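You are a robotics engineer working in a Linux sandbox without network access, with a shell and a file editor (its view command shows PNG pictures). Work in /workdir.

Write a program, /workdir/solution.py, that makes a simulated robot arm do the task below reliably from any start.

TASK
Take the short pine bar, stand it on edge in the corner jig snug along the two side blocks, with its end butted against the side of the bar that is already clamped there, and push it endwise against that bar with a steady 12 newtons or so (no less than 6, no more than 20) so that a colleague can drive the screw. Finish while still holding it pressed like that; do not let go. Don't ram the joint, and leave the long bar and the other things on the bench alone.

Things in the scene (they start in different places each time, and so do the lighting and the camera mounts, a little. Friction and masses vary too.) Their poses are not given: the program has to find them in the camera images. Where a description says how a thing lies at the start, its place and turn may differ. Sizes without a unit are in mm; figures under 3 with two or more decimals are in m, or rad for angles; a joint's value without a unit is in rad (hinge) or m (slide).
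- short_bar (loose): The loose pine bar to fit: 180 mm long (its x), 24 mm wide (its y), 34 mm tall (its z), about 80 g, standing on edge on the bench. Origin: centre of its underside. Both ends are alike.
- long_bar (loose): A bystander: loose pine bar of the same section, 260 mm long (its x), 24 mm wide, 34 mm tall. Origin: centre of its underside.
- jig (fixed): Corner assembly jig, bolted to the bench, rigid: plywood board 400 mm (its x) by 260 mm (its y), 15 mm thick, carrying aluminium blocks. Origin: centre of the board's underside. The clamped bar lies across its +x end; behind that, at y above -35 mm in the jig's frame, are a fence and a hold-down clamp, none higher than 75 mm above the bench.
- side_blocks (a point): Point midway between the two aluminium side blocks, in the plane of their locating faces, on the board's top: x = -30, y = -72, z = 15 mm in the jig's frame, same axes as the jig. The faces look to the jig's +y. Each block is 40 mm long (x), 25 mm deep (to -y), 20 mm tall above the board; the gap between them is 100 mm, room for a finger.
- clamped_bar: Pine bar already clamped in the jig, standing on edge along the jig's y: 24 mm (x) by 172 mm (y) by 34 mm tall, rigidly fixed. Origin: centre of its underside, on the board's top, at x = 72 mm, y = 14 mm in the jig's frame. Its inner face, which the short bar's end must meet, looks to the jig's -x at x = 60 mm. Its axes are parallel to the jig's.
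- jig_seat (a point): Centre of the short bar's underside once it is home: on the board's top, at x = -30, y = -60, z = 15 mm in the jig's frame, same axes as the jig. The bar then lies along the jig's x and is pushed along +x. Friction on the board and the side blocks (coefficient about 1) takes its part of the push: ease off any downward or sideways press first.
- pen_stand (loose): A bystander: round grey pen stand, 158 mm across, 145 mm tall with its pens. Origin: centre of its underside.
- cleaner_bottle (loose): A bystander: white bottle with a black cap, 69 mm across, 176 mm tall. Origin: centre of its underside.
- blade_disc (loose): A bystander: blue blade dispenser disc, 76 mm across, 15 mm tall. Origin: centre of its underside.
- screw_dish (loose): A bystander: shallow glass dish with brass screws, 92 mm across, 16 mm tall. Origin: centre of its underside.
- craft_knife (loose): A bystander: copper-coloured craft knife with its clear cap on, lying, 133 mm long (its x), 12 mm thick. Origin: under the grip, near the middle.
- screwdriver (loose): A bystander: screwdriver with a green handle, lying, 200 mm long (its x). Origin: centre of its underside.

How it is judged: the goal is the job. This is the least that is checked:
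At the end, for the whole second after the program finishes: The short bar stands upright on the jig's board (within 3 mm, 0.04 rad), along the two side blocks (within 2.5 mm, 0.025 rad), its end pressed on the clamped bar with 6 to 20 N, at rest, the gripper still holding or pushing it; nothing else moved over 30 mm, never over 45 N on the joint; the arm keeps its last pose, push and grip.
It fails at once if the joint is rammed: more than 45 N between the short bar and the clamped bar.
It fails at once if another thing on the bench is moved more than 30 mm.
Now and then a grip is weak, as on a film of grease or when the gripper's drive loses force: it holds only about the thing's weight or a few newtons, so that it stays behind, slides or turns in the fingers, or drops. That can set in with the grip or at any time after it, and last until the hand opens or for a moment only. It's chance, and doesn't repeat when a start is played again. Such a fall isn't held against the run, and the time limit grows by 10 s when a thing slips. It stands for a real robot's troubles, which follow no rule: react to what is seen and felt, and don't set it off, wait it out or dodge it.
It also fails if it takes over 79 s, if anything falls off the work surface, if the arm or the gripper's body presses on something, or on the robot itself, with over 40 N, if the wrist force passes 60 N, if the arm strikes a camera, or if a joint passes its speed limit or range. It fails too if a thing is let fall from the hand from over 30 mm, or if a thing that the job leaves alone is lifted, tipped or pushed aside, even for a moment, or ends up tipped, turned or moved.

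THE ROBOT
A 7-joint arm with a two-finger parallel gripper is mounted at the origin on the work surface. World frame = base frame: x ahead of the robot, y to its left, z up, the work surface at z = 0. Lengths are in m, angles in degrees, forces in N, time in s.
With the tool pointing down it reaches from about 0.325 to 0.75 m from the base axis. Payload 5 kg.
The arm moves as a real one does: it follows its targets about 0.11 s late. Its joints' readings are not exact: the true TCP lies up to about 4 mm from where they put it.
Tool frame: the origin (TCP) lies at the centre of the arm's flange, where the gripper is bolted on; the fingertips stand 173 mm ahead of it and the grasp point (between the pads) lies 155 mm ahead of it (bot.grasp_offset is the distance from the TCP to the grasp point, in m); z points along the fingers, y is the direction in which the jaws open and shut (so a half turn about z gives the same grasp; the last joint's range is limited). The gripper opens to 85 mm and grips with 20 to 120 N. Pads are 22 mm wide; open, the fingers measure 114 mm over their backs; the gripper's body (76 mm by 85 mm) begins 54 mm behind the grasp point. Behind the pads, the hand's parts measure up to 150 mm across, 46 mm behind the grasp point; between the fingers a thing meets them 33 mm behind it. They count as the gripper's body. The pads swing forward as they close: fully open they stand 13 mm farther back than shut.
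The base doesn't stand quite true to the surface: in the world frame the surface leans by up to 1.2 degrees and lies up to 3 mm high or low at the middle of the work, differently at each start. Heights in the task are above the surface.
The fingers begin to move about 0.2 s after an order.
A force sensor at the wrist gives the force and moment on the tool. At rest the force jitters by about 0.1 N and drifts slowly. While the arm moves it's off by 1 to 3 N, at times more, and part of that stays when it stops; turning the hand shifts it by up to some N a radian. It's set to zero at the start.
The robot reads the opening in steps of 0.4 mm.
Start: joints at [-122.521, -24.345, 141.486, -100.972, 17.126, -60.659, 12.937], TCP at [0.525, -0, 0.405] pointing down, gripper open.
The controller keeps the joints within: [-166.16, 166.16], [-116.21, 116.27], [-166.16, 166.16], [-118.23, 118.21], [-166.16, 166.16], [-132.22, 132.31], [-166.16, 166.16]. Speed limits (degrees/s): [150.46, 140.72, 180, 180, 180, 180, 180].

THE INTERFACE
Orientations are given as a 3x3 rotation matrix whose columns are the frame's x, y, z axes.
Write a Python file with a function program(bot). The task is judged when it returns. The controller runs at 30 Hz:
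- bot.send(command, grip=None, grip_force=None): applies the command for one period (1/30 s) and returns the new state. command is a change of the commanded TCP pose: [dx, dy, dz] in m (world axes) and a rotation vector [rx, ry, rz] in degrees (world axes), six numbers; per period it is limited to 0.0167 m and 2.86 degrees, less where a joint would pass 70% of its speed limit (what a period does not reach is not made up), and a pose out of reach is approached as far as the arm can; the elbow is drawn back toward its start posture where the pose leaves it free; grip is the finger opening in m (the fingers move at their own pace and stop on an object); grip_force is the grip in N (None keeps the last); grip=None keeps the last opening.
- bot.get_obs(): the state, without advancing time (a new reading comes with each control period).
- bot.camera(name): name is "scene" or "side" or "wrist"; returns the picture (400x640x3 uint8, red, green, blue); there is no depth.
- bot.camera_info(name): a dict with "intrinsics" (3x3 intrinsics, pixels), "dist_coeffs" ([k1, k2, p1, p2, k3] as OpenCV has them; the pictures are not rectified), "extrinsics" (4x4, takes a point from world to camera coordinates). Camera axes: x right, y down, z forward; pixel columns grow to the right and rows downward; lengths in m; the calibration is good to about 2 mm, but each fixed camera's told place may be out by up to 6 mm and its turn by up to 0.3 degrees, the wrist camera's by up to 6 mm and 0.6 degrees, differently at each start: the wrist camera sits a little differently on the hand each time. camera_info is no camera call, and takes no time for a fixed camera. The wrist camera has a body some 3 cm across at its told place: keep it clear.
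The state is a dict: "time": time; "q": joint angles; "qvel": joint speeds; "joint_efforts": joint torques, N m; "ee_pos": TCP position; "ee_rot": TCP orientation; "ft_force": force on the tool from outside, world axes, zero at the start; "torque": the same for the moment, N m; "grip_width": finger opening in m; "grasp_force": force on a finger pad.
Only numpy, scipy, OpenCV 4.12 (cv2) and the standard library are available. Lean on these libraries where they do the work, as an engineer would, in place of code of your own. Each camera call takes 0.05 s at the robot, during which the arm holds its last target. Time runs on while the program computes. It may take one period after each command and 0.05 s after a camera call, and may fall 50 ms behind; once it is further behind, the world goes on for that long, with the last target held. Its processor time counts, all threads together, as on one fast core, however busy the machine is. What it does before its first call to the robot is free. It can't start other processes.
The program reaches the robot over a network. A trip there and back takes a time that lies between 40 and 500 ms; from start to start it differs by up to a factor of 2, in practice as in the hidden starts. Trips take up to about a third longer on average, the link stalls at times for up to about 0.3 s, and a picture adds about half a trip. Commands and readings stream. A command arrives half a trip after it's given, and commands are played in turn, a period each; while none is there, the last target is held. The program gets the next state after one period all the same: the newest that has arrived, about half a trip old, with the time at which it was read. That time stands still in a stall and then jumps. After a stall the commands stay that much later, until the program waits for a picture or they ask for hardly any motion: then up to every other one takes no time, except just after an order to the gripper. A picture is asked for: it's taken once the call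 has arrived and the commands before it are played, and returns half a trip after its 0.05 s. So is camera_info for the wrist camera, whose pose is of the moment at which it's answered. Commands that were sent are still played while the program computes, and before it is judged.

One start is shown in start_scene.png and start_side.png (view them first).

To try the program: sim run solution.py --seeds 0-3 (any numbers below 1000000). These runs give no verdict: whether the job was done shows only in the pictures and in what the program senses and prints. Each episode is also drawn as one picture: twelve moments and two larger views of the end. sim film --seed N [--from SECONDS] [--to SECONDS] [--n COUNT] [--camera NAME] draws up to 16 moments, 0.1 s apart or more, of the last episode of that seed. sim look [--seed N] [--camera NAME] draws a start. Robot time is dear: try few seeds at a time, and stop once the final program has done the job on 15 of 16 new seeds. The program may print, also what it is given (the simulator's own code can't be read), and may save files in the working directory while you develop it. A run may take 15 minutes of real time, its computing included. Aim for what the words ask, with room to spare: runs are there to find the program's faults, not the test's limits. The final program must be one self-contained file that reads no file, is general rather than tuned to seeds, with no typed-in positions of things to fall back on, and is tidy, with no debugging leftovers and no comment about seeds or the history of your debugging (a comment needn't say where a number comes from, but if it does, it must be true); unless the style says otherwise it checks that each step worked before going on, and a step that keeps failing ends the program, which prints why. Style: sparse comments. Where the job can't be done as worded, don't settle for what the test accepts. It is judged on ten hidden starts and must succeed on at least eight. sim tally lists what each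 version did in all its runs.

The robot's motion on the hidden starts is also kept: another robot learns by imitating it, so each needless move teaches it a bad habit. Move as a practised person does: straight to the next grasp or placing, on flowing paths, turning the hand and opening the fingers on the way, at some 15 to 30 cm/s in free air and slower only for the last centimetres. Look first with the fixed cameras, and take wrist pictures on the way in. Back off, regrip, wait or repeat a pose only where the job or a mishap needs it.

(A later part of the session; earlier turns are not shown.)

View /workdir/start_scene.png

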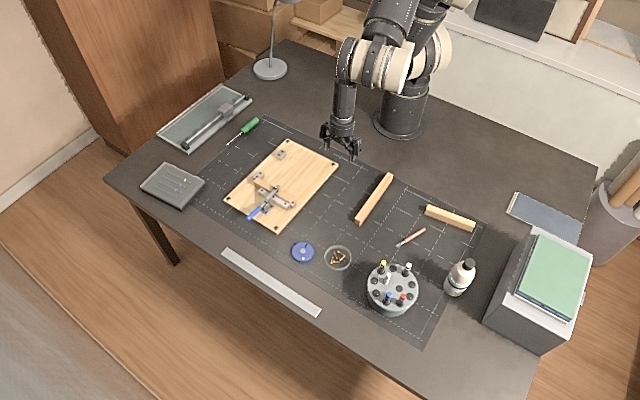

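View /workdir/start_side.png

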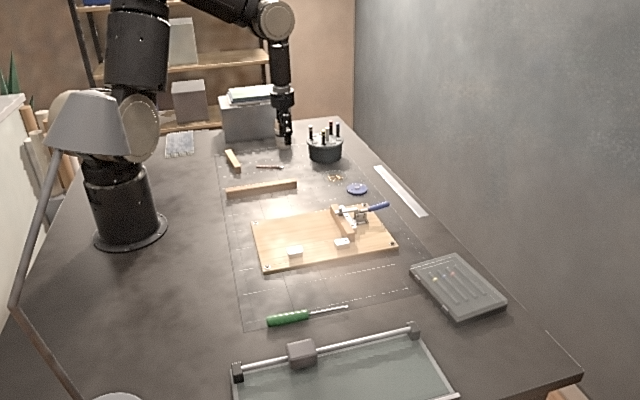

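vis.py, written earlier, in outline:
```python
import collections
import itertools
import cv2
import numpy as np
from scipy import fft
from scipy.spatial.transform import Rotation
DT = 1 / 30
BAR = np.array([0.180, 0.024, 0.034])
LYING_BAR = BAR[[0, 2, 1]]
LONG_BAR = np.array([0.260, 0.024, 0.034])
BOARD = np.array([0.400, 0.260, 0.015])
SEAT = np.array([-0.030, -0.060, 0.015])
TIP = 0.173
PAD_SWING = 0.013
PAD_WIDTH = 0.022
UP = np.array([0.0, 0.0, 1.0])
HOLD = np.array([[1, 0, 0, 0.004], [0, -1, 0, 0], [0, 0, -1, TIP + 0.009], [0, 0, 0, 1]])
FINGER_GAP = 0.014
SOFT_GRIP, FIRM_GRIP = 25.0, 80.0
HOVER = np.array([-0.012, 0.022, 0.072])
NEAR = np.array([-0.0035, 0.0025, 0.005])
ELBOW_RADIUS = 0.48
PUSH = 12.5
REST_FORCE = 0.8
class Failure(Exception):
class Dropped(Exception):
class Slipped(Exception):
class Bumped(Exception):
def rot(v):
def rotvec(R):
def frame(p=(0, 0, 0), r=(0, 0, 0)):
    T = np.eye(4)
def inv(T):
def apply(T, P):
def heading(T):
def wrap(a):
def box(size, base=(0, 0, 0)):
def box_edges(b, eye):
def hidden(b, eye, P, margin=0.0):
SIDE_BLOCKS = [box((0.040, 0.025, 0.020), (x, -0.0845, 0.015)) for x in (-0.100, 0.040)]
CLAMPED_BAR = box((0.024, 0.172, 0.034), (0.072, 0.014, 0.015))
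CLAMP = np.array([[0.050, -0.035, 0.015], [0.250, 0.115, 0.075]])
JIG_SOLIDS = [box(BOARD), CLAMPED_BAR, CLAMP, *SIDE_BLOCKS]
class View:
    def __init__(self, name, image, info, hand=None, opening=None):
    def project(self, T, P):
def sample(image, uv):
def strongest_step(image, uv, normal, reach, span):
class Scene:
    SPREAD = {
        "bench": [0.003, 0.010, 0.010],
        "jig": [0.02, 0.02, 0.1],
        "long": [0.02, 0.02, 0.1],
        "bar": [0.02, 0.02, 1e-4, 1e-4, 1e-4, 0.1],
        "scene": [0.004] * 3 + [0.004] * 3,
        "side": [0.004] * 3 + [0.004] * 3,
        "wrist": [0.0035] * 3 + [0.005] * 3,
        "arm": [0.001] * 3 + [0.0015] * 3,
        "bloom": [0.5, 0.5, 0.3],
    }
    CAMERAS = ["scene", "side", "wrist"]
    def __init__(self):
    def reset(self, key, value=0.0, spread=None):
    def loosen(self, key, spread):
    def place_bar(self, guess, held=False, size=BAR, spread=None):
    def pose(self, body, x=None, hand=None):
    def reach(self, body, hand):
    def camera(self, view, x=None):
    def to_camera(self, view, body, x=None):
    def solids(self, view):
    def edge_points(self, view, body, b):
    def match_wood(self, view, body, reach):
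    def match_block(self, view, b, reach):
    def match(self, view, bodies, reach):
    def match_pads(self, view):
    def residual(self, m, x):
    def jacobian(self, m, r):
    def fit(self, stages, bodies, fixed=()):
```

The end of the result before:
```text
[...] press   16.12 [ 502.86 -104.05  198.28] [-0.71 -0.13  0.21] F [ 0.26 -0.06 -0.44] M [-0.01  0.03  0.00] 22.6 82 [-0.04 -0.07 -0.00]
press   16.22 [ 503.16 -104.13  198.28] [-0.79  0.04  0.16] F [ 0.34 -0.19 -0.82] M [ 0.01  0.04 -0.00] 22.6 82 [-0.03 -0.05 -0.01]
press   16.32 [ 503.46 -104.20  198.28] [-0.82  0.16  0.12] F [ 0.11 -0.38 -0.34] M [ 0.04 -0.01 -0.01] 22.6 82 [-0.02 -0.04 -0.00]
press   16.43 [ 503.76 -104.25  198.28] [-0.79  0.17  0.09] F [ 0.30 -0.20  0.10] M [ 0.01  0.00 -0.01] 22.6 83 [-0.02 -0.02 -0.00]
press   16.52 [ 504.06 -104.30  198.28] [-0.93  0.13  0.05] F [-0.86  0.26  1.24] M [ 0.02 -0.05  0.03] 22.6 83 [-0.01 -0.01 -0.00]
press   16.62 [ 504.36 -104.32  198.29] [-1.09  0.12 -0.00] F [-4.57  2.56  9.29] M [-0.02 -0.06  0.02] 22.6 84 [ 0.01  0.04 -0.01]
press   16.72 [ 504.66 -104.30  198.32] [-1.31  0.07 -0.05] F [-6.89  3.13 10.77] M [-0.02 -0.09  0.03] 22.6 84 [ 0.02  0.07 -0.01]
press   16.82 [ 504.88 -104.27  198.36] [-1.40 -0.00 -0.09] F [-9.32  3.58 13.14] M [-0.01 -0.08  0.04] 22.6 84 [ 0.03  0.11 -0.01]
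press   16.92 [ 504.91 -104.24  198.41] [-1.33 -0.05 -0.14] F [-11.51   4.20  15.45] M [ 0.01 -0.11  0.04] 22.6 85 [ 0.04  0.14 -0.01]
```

```bash
cd /workdir; cat > kin.py <<'E'
import pickle,glob,numpy as np
from vis import *
from scipy.optimize import least_squares
np.set_printoptions(precision=4,suppress=True,linewidth=200)
O=[l[1] for f in glob.glob('d/e?????.pkl') for l in pickle.load(open(f,'rb'))[0][:-1][::12]]
Q=np.radians([o['q'] for o in O]);P=np.array([o['ee_pos'] for o in O]);Rm=np.array([o['ee_rot'] for o in O])
def Rb(ax,a):
    T=np.tile(np.eye(4),(len(a),1,1));T[:,:3,:3]=Rotation.from_rotvec(np.outer(a,ax)).as_matrix();return T
def fk(p,Q,sg):
    T=np.eye(4)
    for i in range(7):
        T=T@frame(p[3*i:3*i+3])@Rb(np.array([0,0,1.] if i%2==0 else [0,1.,0])*sg[i],Q[:,i])
    return T@frame(r=(0,0,p[21]))
best=[]
for sg in itertools.product((1,-1),repeat=7):
  for th in (0,np.pi/2,np.pi,-np.pi/2):
    p=np.zeros(22);p[21]=th
    best.append((abs(fk(p,Q[::20],sg)[:,:3,:3]-Rm[::20]).mean(),sg,th))
best.sort();print(best[:4])
_,sg,th=best[0]
def res(p): return np.append((fk(np.append(p,th),Q,sg)[:,:3,3]-P).ravel(),p*1e-3)
o=least_squares(res,np.zeros(21));print(o.x.reshape(7,3),o.fun.std())
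E
python3 kin.py
```

```text
[(np.float64(5.678483665783929e-05), (1, 1, 1, -1, 1, -1, 1), 3.141592653589793), (np.float64(0.008214299433338422), (1, -1, 1, 1, 1, 1, 1), 3.141592653589793), (np.float64(0.12629762559808502), (-1, 1, -1, -1, -1, -1, -1), 3.141592653589793), (np.float64(0.12697421866326988), (-1, -1, -1, 1, -1, 1, -1), 3.141592653589793)]
[[-0.      0.      0.1813]
 [ 0.      0.0552  0.1813]
 [-0.      0.0552  0.2106]
 [ 0.     -0.0478  0.2106]
 [-0.     -0.0478  0.1701]
 [ 0.     -0.0346  0.1701]
 [-0.     -0.0346  0.1995]] 1.739858122976102e-05
```

```bash
cd /workdir; cat > kin2.py <<'E'
import pickle,numpy as np
from vis import *
np.set_printoptions(precision=0,suppress=True,linewidth=200)
OFF=np.array([[0,0,0],[0,.1104,.3626],[0,0,.4212],[0,-.0956,0],[0,0,.3402],[0,-.0692,0],[0,0,.1995]])
AX=np.array([[0,0,1],[0,1,0],[0,0,1],[0,-1,0],[0,0,1],[0,-1,0],[0,0,1.]])
Q0=np.radians([-122.521,-24.345,141.486,-100.972,17.126,-60.659,12.937])
def fk(q):
    T=np.eye(4);A=[];P=[]
    for o,a,v in zip(OFF,AX,q):
        T=T@frame(o,a*v);A.append(T[:3,:3]@a);P.append(T[:3,3])
    T=T@frame(r=(0,0,np.pi));A=np.array(A)
    return T,np.vstack([np.cross(A,T[:3,3]-np.array(P)).T,A.T])
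def err(G,T): return np.append((G-T)[:3,3],rotvec(G[:3,:3]@T[:3,:3].T))
def family(G):
    q=Q0.copy()
    for g in np.linspace(0,1,30):
        T,J=fk(q);q+=np.linalg.pinv(J)@err(G,T)*min(1,.1+g)
    out=[]
    for k in range(200):
        T,J=fk(q);n=np.linalg.svd(J)[2][-1];n*=np.sign(n@(Q0-q)) 
        q+=np.linalg.pinv(J)@err(G,T)+n*(n@(Q0-q))*.2
    out.append(q.copy());prev=np.eye(7)[4]
    for k in range(50):
        T,J=fk(q);n=np.linalg.svd(J)[2][-1];n*=np.sign(n@prev);prev=n
        q+=np.linalg.pinv(J)@err(G,T)+n*.06;out.append(q.copy())
    return np.degrees(out)
if __name__=='__main__':
  print(fk(Q0)[0]*1000)
  D=np.diag([1.,-1,-1,1])
  for x,y,yaw in ((.401,-.3835,-14),(.367,-.3335,-16),(.4725,-.293,3),(.44,-.40,10),(.40,-.2,0)):
    for sh in (0,.03):
      for pitch in (-20,-10,0,10,20):
        G=frame((x,y,.012),(0,0,np.radians(yaw)))@frame((sh,0,.022),(0,np.radians(pitch),0))@frame((0,0,.16))@D
        F=family(G);print(x,y,sh,pitch,F[0],'best',F[F[:,0].argmax()])
E
python3 kin2.py
```

```text
[[ 1000.     0.    -0.   525.]
 [    0. -1000.    -0.     0.]
 [   -0.     0. -1000.   405.]
 [    0.     0.     0.  1000.]]
0.401 -0.3835 0 -20 [-194.  -38.  180. -123.   11.    0.  -11.] best [-172.  -69.  120. -115.  106.  -55.  -99.]
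0.401 -0.3835 0 -10 [-187.  -41.  169. -112.   22.  -19.  -21.] best [-168.  -82.  108. -106.   98.  -69.  -83.]
0.401 -0.3835 0 0 [-183.  -47.  162. -101.   23.  -35.  -21.] best [-168.  -81.  111.  -96.   83.  -69.  -68.]
0.401 -0.3835 0 10 [-182.  -54.  158.  -90.   22.  -51.  -18.] best [-170.  -84.  111.  -85.   73.  -75.  -56.]
0.401 -0.3835 0 20 [-182.  -62.  156.  -76.   21.  -67.  -16.] best [-173.  -87.  113.  -73.   64.  -83.  -45.]
0.401 -0.3835 0.03 -20 [-193.  -39.  179. -117.   14.   -4.  -14.] best [-170.  -76.  113. -111.  107.  -63.  -93.]
0.401 -0.3835 0.03 -10 [-186.  -44.  168. -106.   23.  -22.  -21.] best [-168.  -83.  107. -101.   96.  -70.  -77.]
0.401 -0.3835 0.03 0 [-183.  -50.  161.  -95.   23.  -39.  -20.] best [-169.  -82.  110.  -91.   82.  -70.  -63.]
0.401 -0.3835 0.03 10 [-182.  -57.  158.  -83.   22.  -55.  -17.] best [-171.  -83.  113.  -79.   70.  -76.  -50.]
0.401 -0.3835 0.03 20 [-183.  -65.  156.  -68.   21.  -71.  -15.] best [-175.  -86.  115.  -65.   62.  -84.  -39.]
0.367 -0.3335 0 -20 [-184.  -35.  178. -137.   13.   12.   -2.] best [-173.  -52.  137. -125.  108.  -35. -106.]
0.367 -0.3335 0 -10 [-181.  -36.  171. -125.   22.  -10.  -13.] best [-163.  -81.  108. -118.  101.  -69.  -87.]
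0.367 -0.3335 0 0 [-177.  -42.  163. -114.   25.  -28.  -16.] best [-162.  -80.  111. -108.   86.  -67.  -72.]
0.367 -0.3335 0 10 [-177.  -49.  159. -102.   24.  -44.  -15.] best [-163.  -82.  112.  -97.   75.  -72.  -59.]
0.367 -0.3335 0 20 [-177.  -56.  157.  -90.   23.  -59.  -14.] best [-166.  -86.  113.  -86.   67.  -80.  -49.]
0.367 -0.3335 0.03 -20 [-185.  -36.  177. -131.   13.    7.   -4.] best [-168.  -60.  128. -122.  107.  -44.  -99.]
0.367 -0.3335 0.03 -10 [-181.  -39.  169. -119.   23.  -14.  -14.] best [-163.  -81.  108. -113.   99.  -68.  -82.]
0.367 -0.3335 0.03 0 [-177.  -44.  162. -108.   25.  -31.  -16.] best [-163.  -82.  109. -103.   86.  -69.  -67.]
0.367 -0.3335 0.03 10 [-177.  -51.  158.  -96.   24.  -48.  -15.] best [-165.  -83.  111.  -92.   75.  -74.  -55.]
0.367 -0.3335 0.03 20 [-178.  -59.  157.  -83.   23.  -63.  -13.] best [-168.  -86.  113.  -79.   67.  -82.  -45.]
0.4725 -0.293 0 -20 [-187.  -38.  183. -120.   10.   -2.  -17.] best [-161.  -69.  120. -114.  104.  -57. -103.]
0.4725 -0.293 0 -10 [-178.  -41.  172. -111.   19.  -20.  -24.] best [-157.  -82.  108. -105.   97.  -70.  -87.]
0.4725 -0.293 0 0 [-172.  -46.  164. -101.   20.  -35.  -23.] best [-156.  -82.  110.  -96.   83.  -70.  -73.]
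0.4725 -0.293 0 10 [-170.  -53.  160.  -90.   19.  -50.  -20.] best [-157.  -83.  112.  -86.   72.  -74.  -60.]
0.4725 -0.293 0 20 [-170.  -61.  158.  -78.   18.  -65.  -18.] best [-160.  -86.  113.  -74.   63.  -81.  -49.]
0.4725 -0.293 0.03 -20 [-185.  -39.  182. -115.   12.   -6.  -19.] best [-159.  -76.  114. -110.  106.  -64.  -98.]
0.4725 -0.293 0.03 -10 [-176.  -43.  170. -106.   20.  -23.  -24.] best [-157.  -82.  108. -101.   96.  -70.  -82.]
0.4725 -0.293 0.03 0 [-172.  -49.  163.  -96.   20.  -38.  -22.] best [-157.  -82.  111.  -91.   81.  -70.  -68.]
0.4725 -0.293 0.03 10 [-170.  -56.  160.  -84.   19.  -54.  -20.] best [-158.  -84.  111.  -79.   71.  -76.  -55.]
0.4725 -0.293 0.03 20 [-171.  -64.  158.  -70.   18.  -70.  -17.] best [-161.  -86.  115.  -67.   61.  -83.  -44.]
0.44 -0.4 0 -20 [-207.  -42.  187. -102.   18.  -19.  -49.] best [-176.  -87.  104. -101.  109.  -82. -111.]
0.44 -0.4 0 -10 [-194.  -45.  174.  -99.   19.  -29.  -44.] best [-173.  -82.  108.  -95.   94.  -72.  -98.]
0.44 -0.4 0 0 [-186.  -49.  166.  -93.   17.  -40.  -39.] best [-170.  -82.  110.  -88.   81.  -70.  -85.]
0.44 -0.4 0 10 [-182.  -56.  161.  -84.   15.  -52.  -34.] best [-169.  -84.  112.  -79.   70.  -73.  -72.]
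0.44 -0.4 0 20 [-179.  -63.  158.  -74.   13.  -65.  -30.] best [-170.  -86.  115.  -70.   58.  -77.  -60.]
0.44 -0.4 0.03 -20 [-204.  -44.  185. -100.   19.  -20.  -47.] best [-175.  -86.  105.  -98.  108.  -80. -106.]
0.44 -0.4 0.03 -10 [-192.  -47.  173.  -95.   19.  -31.  -42.] best [-172.  -83.  108.  -91.   94.  -73.  -94.]
0.44 -0.4 0.03 0 [-185.  -52.  165.  -88.   17.  -43.  -37.] best [-170.  -83.  110.  -83.   80.  -71.  -80.]
0.44 -0.4 0.03 10 [-181.  -58.  161.  -79.   15.  -55.  -33.] best [-169.  -84.  114.  -74.   67.  -73.  -67.]
0.44 -0.4 0.03 20 [-179.  -65.  158.  -68.   13.  -69.  -29.] best [-170.  -87.  115.  -64.   57.  -80.  -56.]
0.4 -0.2 0 -20 [-165.  -33.  182. -146.   20.   19.   -4.] best [-165.  -33.  182. -146.   20.   19.   -4.]
0.4 -0.2 0 -10 [-162.  -33.  174. -135.   21.   -3.   -8.] best [-145.  -77.  111. -126.  103.  -66.  -94.]
0.4 -0.2 0 0 [-159.  -37.  167. -124.   23.  -21.  -12.] best [-144.  -78.  112. -117.   89.  -66.  -78.]
0.4 -0.2 0 10 [-159.  -44.  162. -113.   23.  -37.  -12.] best [-144.  -82.  111. -107.   79.  -71.  -66.]
0.4 -0.2 0 20 [-159.  -51.  160. -101.   22.  -52.  -12.] best [-145.  -86.  111.  -97.   71.  -79.  -56.]
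0.4 -0.2 0.03 -20 [-165.  -34.  179. -141.   18.   15.   -3.] best [-158.  -46.  143. -129.  112.  -28. -110.]
0.4 -0.2 0.03 -10 [-162.  -35.  172. -129.   21.   -7.   -9.] best [-144.  -80.  109. -122.  102.  -68.  -89.]
0.4 -0.2 0.03 0 [-160.  -40.  165. -118.   23.  -25.  -12.] best [-144.  -79.  111. -112.   87.  -66.  -73.]
0.4 -0.2 0.03 10 [-159.  -46.  161. -107.   23.  -41.  -12.] best [-145.  -82.  112. -102.   77.  -72.  -61.]
0.4 -0.2 0.03 20 [-160.  -54.  160.  -95.   22.  -56.  -11.] best [-147.  -85.  113.  -91.   69.  -80.  -51.]
```

```bash
cd /workdir; cat > ctl.py <<'E'
from kin2 import *
LIM=np.radians([166.16,116.2,166.16,118.2,166.16,132.2,166.16]);VM=np.radians([150,140,180,180,180,180,180])*.7/30
def stepq(q,G,k,it=3):
    q1=q.copy()
    for i in range(it):
        T,J=fk(q1);Jp=J.T@np.linalg.inv(J@J.T+1e-4*np.eye(6))
        d=Jp@err(G,T)
        if i==0: n=np.linalg.svd(J)[2][-1];d=d+k*n*(n@(Q0-q1))
        hit=abs(q1+d)>LIM
        if hit.any():
            d0=np.where(hit,np.clip(q1+d,-LIM,LIM)-q1,0);J2=J*~hit
            d=d0+J2.T@np.linalg.solve(J2@J2.T+1e-3*np.eye(6),err(G,T)-J@d0)
        q1=np.clip(q1+d,-LIM,LIM)
    return q1
def sim(q,path,k):
    out=[]
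    for G in path: q=stepq(q,G,k);out.append(q)
    return np.degrees(out)
if __name__=='__main__':
  for f in ('d/e26444.pkl','d/e43267.pkl','d/e50909.pkl'):
    L=pickle.load(open(f,'rb'))[0][:-1][:330]
    Qm=np.array([l[1]['q'] for l in L])
    for k in (0,.005,.01,.02,.04,.08,.15):
        Q=sim(Q0,[l[2] for l in L],k);print(f,k,min(round(float(abs(Q[:-d]-Qm[d:]).mean()),2) for d in range(4,13)),Q[-1],Qm[-1])
E
python3 ctl.py
```

```text
d/e26444.pkl 0 1.88 [-150.  -49.  151. -108.   42.  -35.  -20.] [-150.  -49.  150. -108.   44.  -35.  -22.]
d/e26444.pkl 0.005 3.85 [-154.  -45.  158. -109.   33.  -32.  -11.] [-150.  -49.  150. -108.   44.  -35.  -22.]
d/e26444.pkl 0.01 4.87 [-155.  -44.  160. -109.   29.  -31.   -8.] [-150.  -49.  150. -108.   44.  -35.  -22.]
d/e26444.pkl 0.02 5.79 [-156.  -44.  162. -110.   28.  -31.   -6.] [-150.  -49.  150. -108.   44.  -35.  -22.]
d/e26444.pkl 0.04 6.33 [-156.  -44.  162. -110.   27.  -31.   -6.] [-150.  -49.  150. -108.   44.  -35.  -22.]
d/e26444.pkl 0.08 6.5 [-156.  -44.  162. -110.   27.  -31.   -6.] [-150.  -49.  150. -108.   44.  -35.  -22.]
d/e26444.pkl 0.15 6.56 [-156.  -44.  162. -110.   27.  -31.   -6.] [-150.  -49.  150. -108.   44.  -35.  -22.]
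d/e43267.pkl 0 3.61 [-166.  -52.  151. -100.   39.  -38.  -41.] [-166.  -52.  150. -100.   41.  -39.  -42.]
d/e43267.pkl 0.005 3.53 [-166.  -52.  151. -100.   39.  -38.  -40.] [-166.  -52.  150. -100.   41.  -39.  -42.]
d/e43267.pkl 0.01 3.49 [-166.  -52.  151. -100.   39.  -38.  -40.] [-166.  -52.  150. -100.   41.  -39.  -42.]
d/e43267.pkl 0.02 3.46 [-166.  -52.  151. -100.   39.  -38.  -40.] [-166.  -52.  150. -100.   41.  -39.  -42.]
d/e43267.pkl 0.04 3.46 [-166.  -52.  151. -100.   39.  -38.  -40.] [-166.  -52.  150. -100.   41.  -39.  -42.]
d/e43267.pkl 0.08 3.48 [-166.  -52.  151. -100.   39.  -38.  -40.] [-166.  -52.  150. -100.   41.  -39.  -42.]
d/e43267.pkl 0.15 3.5 [-166.  -52.  151. -100.   39.  -38.  -40.] [-166.  -52.  150. -100.   41.  -39.  -42.]
d/e50909.pkl 0 1.96 [-166.  -77.  109.  -98.   80.  -70.  -66.] [-166.  -79.  110.  -99.   81.  -69.  -67.]
d/e50909.pkl 0.005 2.25 [-166.  -75.  111.  -98.   78.  -68.  -65.] [-166.  -79.  110.  -99.   81.  -69.  -67.]
d/e50909.pkl 0.01 2.45 [-166.  -74.  112.  -98.   77.  -67.  -65.] [-166.  -79.  110.  -99.   81.  -69.  -67.]
d/e50909.pkl 0.02 2.72 [-166.  -72.  115.  -98.   75.  -64.  -63.] [-166.  -79.  110.  -99.   81.  -69.  -67.]
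d/e50909.pkl 0.04 2.99 [-166.  -67.  119.  -99.   70.  -60.  -60.] [-166.  -79.  110.  -99.   81.  -69.  -67.]
d/e50909.pkl 0.08 3.12 [-166.  -67.  120.  -99.   70.  -59.  -60.] [-166.  -79.  110.  -99.   81.  -69.  -67.]
d/e50909.pkl 0.15 3.15 [-166.  -68.  119.  -99.   71.  -60.  -61.] [-166.  -79.  110.  -99.   81.  -69.  -67.]
```

```bash
cd /workdir; cat > sw.py <<'E'
from ctl import *
from scipy.interpolate import BPoly
from multiprocessing import Pool
D=np.diag([1.,-1,-1,1])
def pose(p,yaw): return frame(p,(0,0,np.radians(yaw)))@D
def line(a,b,n): return [a+(b-a)*s for s in np.linspace(0,1,n)]
def pol(r,b,z): return np.array([r*np.cos(np.radians(b)),r*np.sin(np.radians(b)),z])
def trial(a):
    r,z,b1,b2=a;res=[]
    for k in (0.003,.03):
        A=np.array([.525,0,.405]);B=np.array([.515,31,.25]);C=np.array([.555,-43.7,.27]);E=np.array([.555,-43.7,.2])
        pts=line(A,B,25)+line(B,np.array([r,b1,z]),35)+line(np.array([r,b1,z]),np.array([r,b2,z]),20)+line(np.array([r,b2,z]),C,35)+line(C,E,10)
        path=[pose(pol(*p),0) for p in pts];Q=sim(Q0,path,k)
        e=max(np.linalg.norm(err(G,fk(np.radians(q))[0])[:3]) for G,q in zip(path[::3],Q[::3]))
        res.append((Q[-1],e*1000,abs(np.diff(Q,axis=0)).max(),abs(Q).max(0)))
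    return a,res
if __name__=='__main__':
  for a,res in Pool(4).map(trial,[(r,z,b1,b2) for r in (.30,.36,.42) for z in (.42,.5,.58) for b1,b2 in ((0,-45),(-10,-65),(-30,-60))]):
    print(a,*[f"{q} e{e:.0f} v{v:.0f} |" for q,e,v,m in res])
E
OMP_NUM_THREADS=1 python3 sw.py
```

```text
(0.3, 0.42, 0, -45) [-166.  -80.  110.  -98.   82.  -69.  -81.] e58 v13 | [-166.  -80.  110.  -98.   82.  -69.  -81.] e24 v9 |
(0.3, 0.42, -10, -65) [-166.  -80.  110.  -98.   82.  -69.  -81.] e104 v9 | [-166.  -80.  110.  -98.   82.  -69.  -81.] e47 v9 |
(0.3, 0.42, -30, -60) [-166.  -80.  110.  -98.   82.  -69.  -81.] e94 v10 | [-166.  -80.  110.  -98.   82.  -69.  -81.] e42 v10 |
(0.3, 0.5, 0, -45) [-166.  -80.  110.  -98.   82.  -69.  -81.] e14 v7 | [-166.  -80.  110.  -98.   82.  -69.  -81.] e14 v7 |
(0.3, 0.5, -10, -65) [-166.  -80.  110.  -98.   82.  -69.  -81.] e14 v8 | [-166.  -80.  110.  -98.   82.  -69.  -81.] e14 v8 |
(0.3, 0.5, -30, -60) [-166.  -80.  110.  -98.   82.  -69.  -81.] e14 v9 | [-166.  -80.  110.  -98.   82.  -69.  -81.] e14 v9 |
(0.3, 0.58, 0, -45) [ -74.   43.   51. -109.  -44.  -50.    0.] e1 v7 | [ -87.   49.   70. -115.  -55.  -60.   11.] e2 v7 |
(0.3, 0.58, -10, -65) [ -73.   43.   49. -109.  -43.  -49.   -1.] e1 v7 | [ -87.   49.   71. -115.  -55.  -60.   11.] e1 v7 |
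(0.3, 0.58, -30, -60) [ -79.   44.   58. -112.  -48.  -53.    4.] e1 v7 | [ -87.   49.   71. -115.  -55.  -60.   11.] e2 v7 |
(0.36, 0.42, 0, -45) [-166.  -80.  110.  -98.   82.  -69.  -81.] e14 v6 | [-166.  -80.  110.  -98.   82.  -69.  -81.] e14 v6 |
(0.36, 0.42, -10, -65) [-166.  -80.  110.  -98.   82.  -69.  -81.] e14 v7 | [-166.  -80.  110.  -98.   82.  -69.  -81.] e17 v7 |
(0.36, 0.42, -30, -60) [-166.  -80.  110.  -98.   82.  -69.  -81.] e14 v8 | [-166.  -80.  110.  -98.   82.  -69.  -81.] e14 v8 |
(0.36, 0.5, 0, -45) [ -80.   45.   60. -112.  -50.  -54.    6.] e1 v6 | [ -87.   49.   71. -115.  -56.  -60.   11.] e5 v8 |
(0.36, 0.5, -10, -65) [ -79.   45.   59. -112.  -49.  -53.    5.] e1 v6 | [ -87.   49.   71. -115.  -56.  -60.   11.] e1 v6 |
(0.36, 0.5, -30, -60) [ -81.   45.   61. -112.  -50.  -54.    6.] e1 v6 | [ -87.   49.   71. -115.  -56.  -60.   11.] e4 v8 |
(0.36, 0.58, 0, -45) [ -74.   43.   51. -109.  -44.  -49.   -0.] e1 v6 | [ -89.   51.   74. -115.  -57.  -62.   13.] e1 v6 |
(0.36, 0.58, -10, -65) [ -73.   43.   49. -109.  -43.  -49.   -1.] e1 v6 | [ -88.   50.   74. -115.  -57.  -62.   13.] e1 v6 |
(0.36, 0.58, -30, -60) [ -78.   44.   56. -111.  -47.  -52.    3.] e1 v6 | [ -88.   51.   74. -115.  -57.  -62.   13.] e1 v6 |
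(0.42, 0.42, 0, -45) [-166.  -80.  110.  -98.   82.  -69.  -81.] e14 v4 | [-166.  -80.  110.  -98.   82.  -69.  -81.] e14 v4 |
(0.42, 0.42, -10, -65) [-166.  -80.  110.  -98.   82.  -69.  -81.] e14 v4 | [-166.  -80.  110.  -98.   82.  -69.  -81.] e14 v4 |
(0.42, 0.42, -30, -60) [-166.  -80.  110.  -98.   82.  -69.  -81.] e14 v5 | [-166.  -80.  110.  -98.   82.  -69.  -81.] e14 v5 |
(0.42, 0.5, 0, -45) [ -80.   45.   60. -112.  -50.  -53.    5.] e0 v10 | [ -89.   51.   74. -116.  -58.  -63.   13.] e0 v8 |
(0.42, 0.5, -10, -65) [ -79.   45.   59. -112.  -49.  -53.    5.] e1 v13 | [ -89.   51.   74. -116.  -57.  -63.   13.] e0 v10 |
(0.42, 0.5, -30, -60) [ -88.   50.   72. -115.  -56.  -61.   12.] e2 v6 | [ -89.   51.   74. -116.  -57.  -63.   13.] e1 v6 |
(0.42, 0.58, 0, -45) [ -78.   44.   56. -111.  -47.  -52.    3.] e0 v9 | [ -89.   51.   75. -116.  -58.  -63.   13.] e0 v8 |
(0.42, 0.58, -10, -65) [ -77.   44.   55. -111.  -47.  -51.    2.] e1 v10 | [ -89.   51.   75. -116.  -58.  -63.   13.] e0 v11 |
(0.42, 0.58, -30, -60) [ -95.   60.   87. -118.  -64.  -74.   18.] e0 v7 | [ -89.   51.   75. -116.  -58.  -63.   13.] e0 v7 |
```

```bash
cd /workdir; cat > sw2.py <<'E'
from sw import *
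exec(open('arm.py').read().split('class Arm')[0])
def over_the_top(start, goal, top, inner):
    def polar(T): return np.array([np.hypot(*T[:2, 3]), np.arctan2(T[1, 3], T[0, 3]), T[2, 3]])
    a, b = polar(start), polar(goal)
    up=np.array([0,0,1.])
    knots = [a, a + 0.15*up, (inner, a[1]*0.7+b[1]*0.3, top), (inner, a[1]*0.2+b[1]*.8, top), (inner+.05, b[1], top), b+0.1*up, b]
    r, bearing, z = BPoly(np.array(knots)[:, None], [0, 1])(np.linspace(0, 1, 200)).T
    P = np.stack([r * np.cos(bearing), r * np.sin(bearing), z], 1)
    arc = np.append(0, np.cumsum(np.linalg.norm(np.diff(P, axis=0), axis=1)))
    turn = rotvec(goal[:3, :3] @ start[:3, :3].T)
    return [frame([np.interp(s * arc[-1], arc, c) for c in P.T], rot(s * turn) @ start[:3, :3]) for s in ease(arc[-1], 0.27, 0.8)]
def trial(a):
    res=[]
    for k,B,C in ((0.003,(.515,37,.18),(.555,-43.7)),(.03,(.6,18,.18),(.6,-38)),(.01,(.49,10,.18),(.52,-44.5)),(.01,(.6,43,.18),(.6,-38))):
        B=pose(pol(*B),50);E=pose(pol(*C,.2),-10);H=frame((-.007,.024,.07))@E
        p0=plan(pose((.525,0,.405),0),B);p1=over_the_top(B,H,*a)
        path=p0+p1+plan(H,E,.1);Q=sim(Q0,path,k)
        e=max(np.linalg.norm(err(G,fk(np.radians(q))[0])[:3]) for G,q in zip(path[::3],Q[::3]))
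        res.append((Q[-1,:4],e*1000,abs(np.diff(Q,axis=0)).max(),len(p1)/30,max(p[2,3] for p in p1)))
    return a,res
if __name__=='__main__':
  for a,res in Pool(4).map(trial,[(z,r) for z in (.56,.62,.68,.74) for r in (.22,.28,.34)]):
    print(a,*[f"{q} e{e:.0f} v{v:.1f} t{t:.1f} z{z:.2f}|" for q,e,v,t,z in res])
E
OMP_NUM_THREADS=1 python3 sw2.py
```

```text
(0.56, 0.22) [-166.  -80.  110.  -98.] e15 v8.5 t4.4 z0.51| [-166.  -81.  110.  -87.] e39 v6.0 t4.3 z0.51| [-166.  -79.  111. -103.] e2 v6.6 t3.9 z0.51| [-166.  -81.  110.  -87.] e39 v6.2 t4.7 z0.51|
(0.56, 0.28) [ -85.   48.   68. -114.] e4 v9.7 t4.3 z0.51| [-166.  -81.  110.  -87.] e5 v7.1 t4.1 z0.51| [-166.  -79.  111. -103.] e3 v6.2 t3.8 z0.51| [ -79.   54.   72. -105.] e5 v13.2 t4.6 z0.51|
(0.56, 0.34) [ -89.   51.   74. -116.] e2 v5.2 t4.3 z0.51| [-166.  -81.  110.  -87.] e2 v4.3 t4.1 z0.51| [ -79.   41.   56. -118.] e3 v8.6 t3.7 z0.51| [ -80.   55.   73. -105.] e0 v4.3 t4.6 z0.51|
(0.62, 0.22) [ -84.   47.   65. -114.] e6 v9.4 t4.6 z0.56| [ -79.   54.   72. -105.] e37 v18.2 t4.5 z0.56| [-166.  -79.  111. -103.] e2 v6.4 t4.1 z0.56| [ -80.   55.   73. -105.] e37 v18.1 t4.9 z0.56|
(0.62, 0.28) [ -96.  102.  125. -118.] e16 v11.7 t4.6 z0.56| [ -79.   54.   72. -105.] e0 v11.0 t4.4 z0.56| [ -79.   41.   56. -118.] e5 v11.5 t4.0 z0.56| [ -80.   55.   74. -106.] e0 v3.0 t4.8 z0.56|
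(0.62, 0.34) [ -89.   51.   74. -116.] e1 v2.9 t4.6 z0.56| [-166.  -81.  110.  -87.] e2 v3.9 t4.3 z0.56| [ -79.   41.   56. -118.] e2 v5.3 t4.0 z0.56| [ -80.   55.   73. -105.] e0 v3.6 t4.8 z0.56|
(0.68, 0.22) [ -79.   45.   58. -112.] e4 v10.4 t4.8 z0.60| [ -79.   54.   72. -105.] e45 v21.3 t4.7 z0.60| [ -79.   41.   56. -118.] e4 v9.1 t4.4 z0.60| [ -81.   57.   76. -106.] e45 v21.4 t5.1 z0.60|
(0.68, 0.28) [ -96.  102.  125. -118.] e12 v5.8 t4.8 z0.60| [ -79.   54.   72. -105.] e0 v9.0 t4.6 z0.60| [ -79.   41.   56. -118.] e2 v5.6 t4.3 z0.60| [ -80.   55.   74. -106.] e0 v2.5 t5.1 z0.60|
(0.68, 0.34) [ -89.   51.   74. -116.] e1 v3.2 t4.8 z0.60| [-166.  -81.  110.  -87.] e2 v3.4 t4.6 z0.60| [ -79.   41.   56. -118.] e3 v5.1 t4.3 z0.60| [ -80.   55.   73. -105.] e0 v3.1 t5.0 z0.60|
(0.74, 0.22) [ -88.   50.   72. -115.] e81 v28.5 t5.1 z0.65| [ -79.   54.   72. -105.] e48 v23.2 t5.0 z0.65| [ -79.   41.   56. -118.] e3 v6.0 t4.7 z0.65| [ -81.   56.   76. -106.] e48 v23.1 t5.3 z0.65|
(0.74, 0.28) [ -96.  102.  125. -118.] e10 v6.9 t5.1 z0.65| [ -79.   54.   72. -105.] e0 v10.2 t4.9 z0.65| [ -79.   41.   56. -118.] e3 v5.5 t4.6 z0.65| [ -80.   55.   74. -106.] e0 v2.3 t5.3 z0.65|
(0.74, 0.34) [ -89.   51.   74. -116.] e1 v3.5 t5.1 z0.65| [-166.  -81.  110.  -87.] e2 v2.9 t4.8 z0.65| [ -79.   41.   56. -118.] e4 v6.4 t4.6 z0.65| [ -80.   55.   73. -105.] e0 v2.7 t5.3 z0.65|
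```

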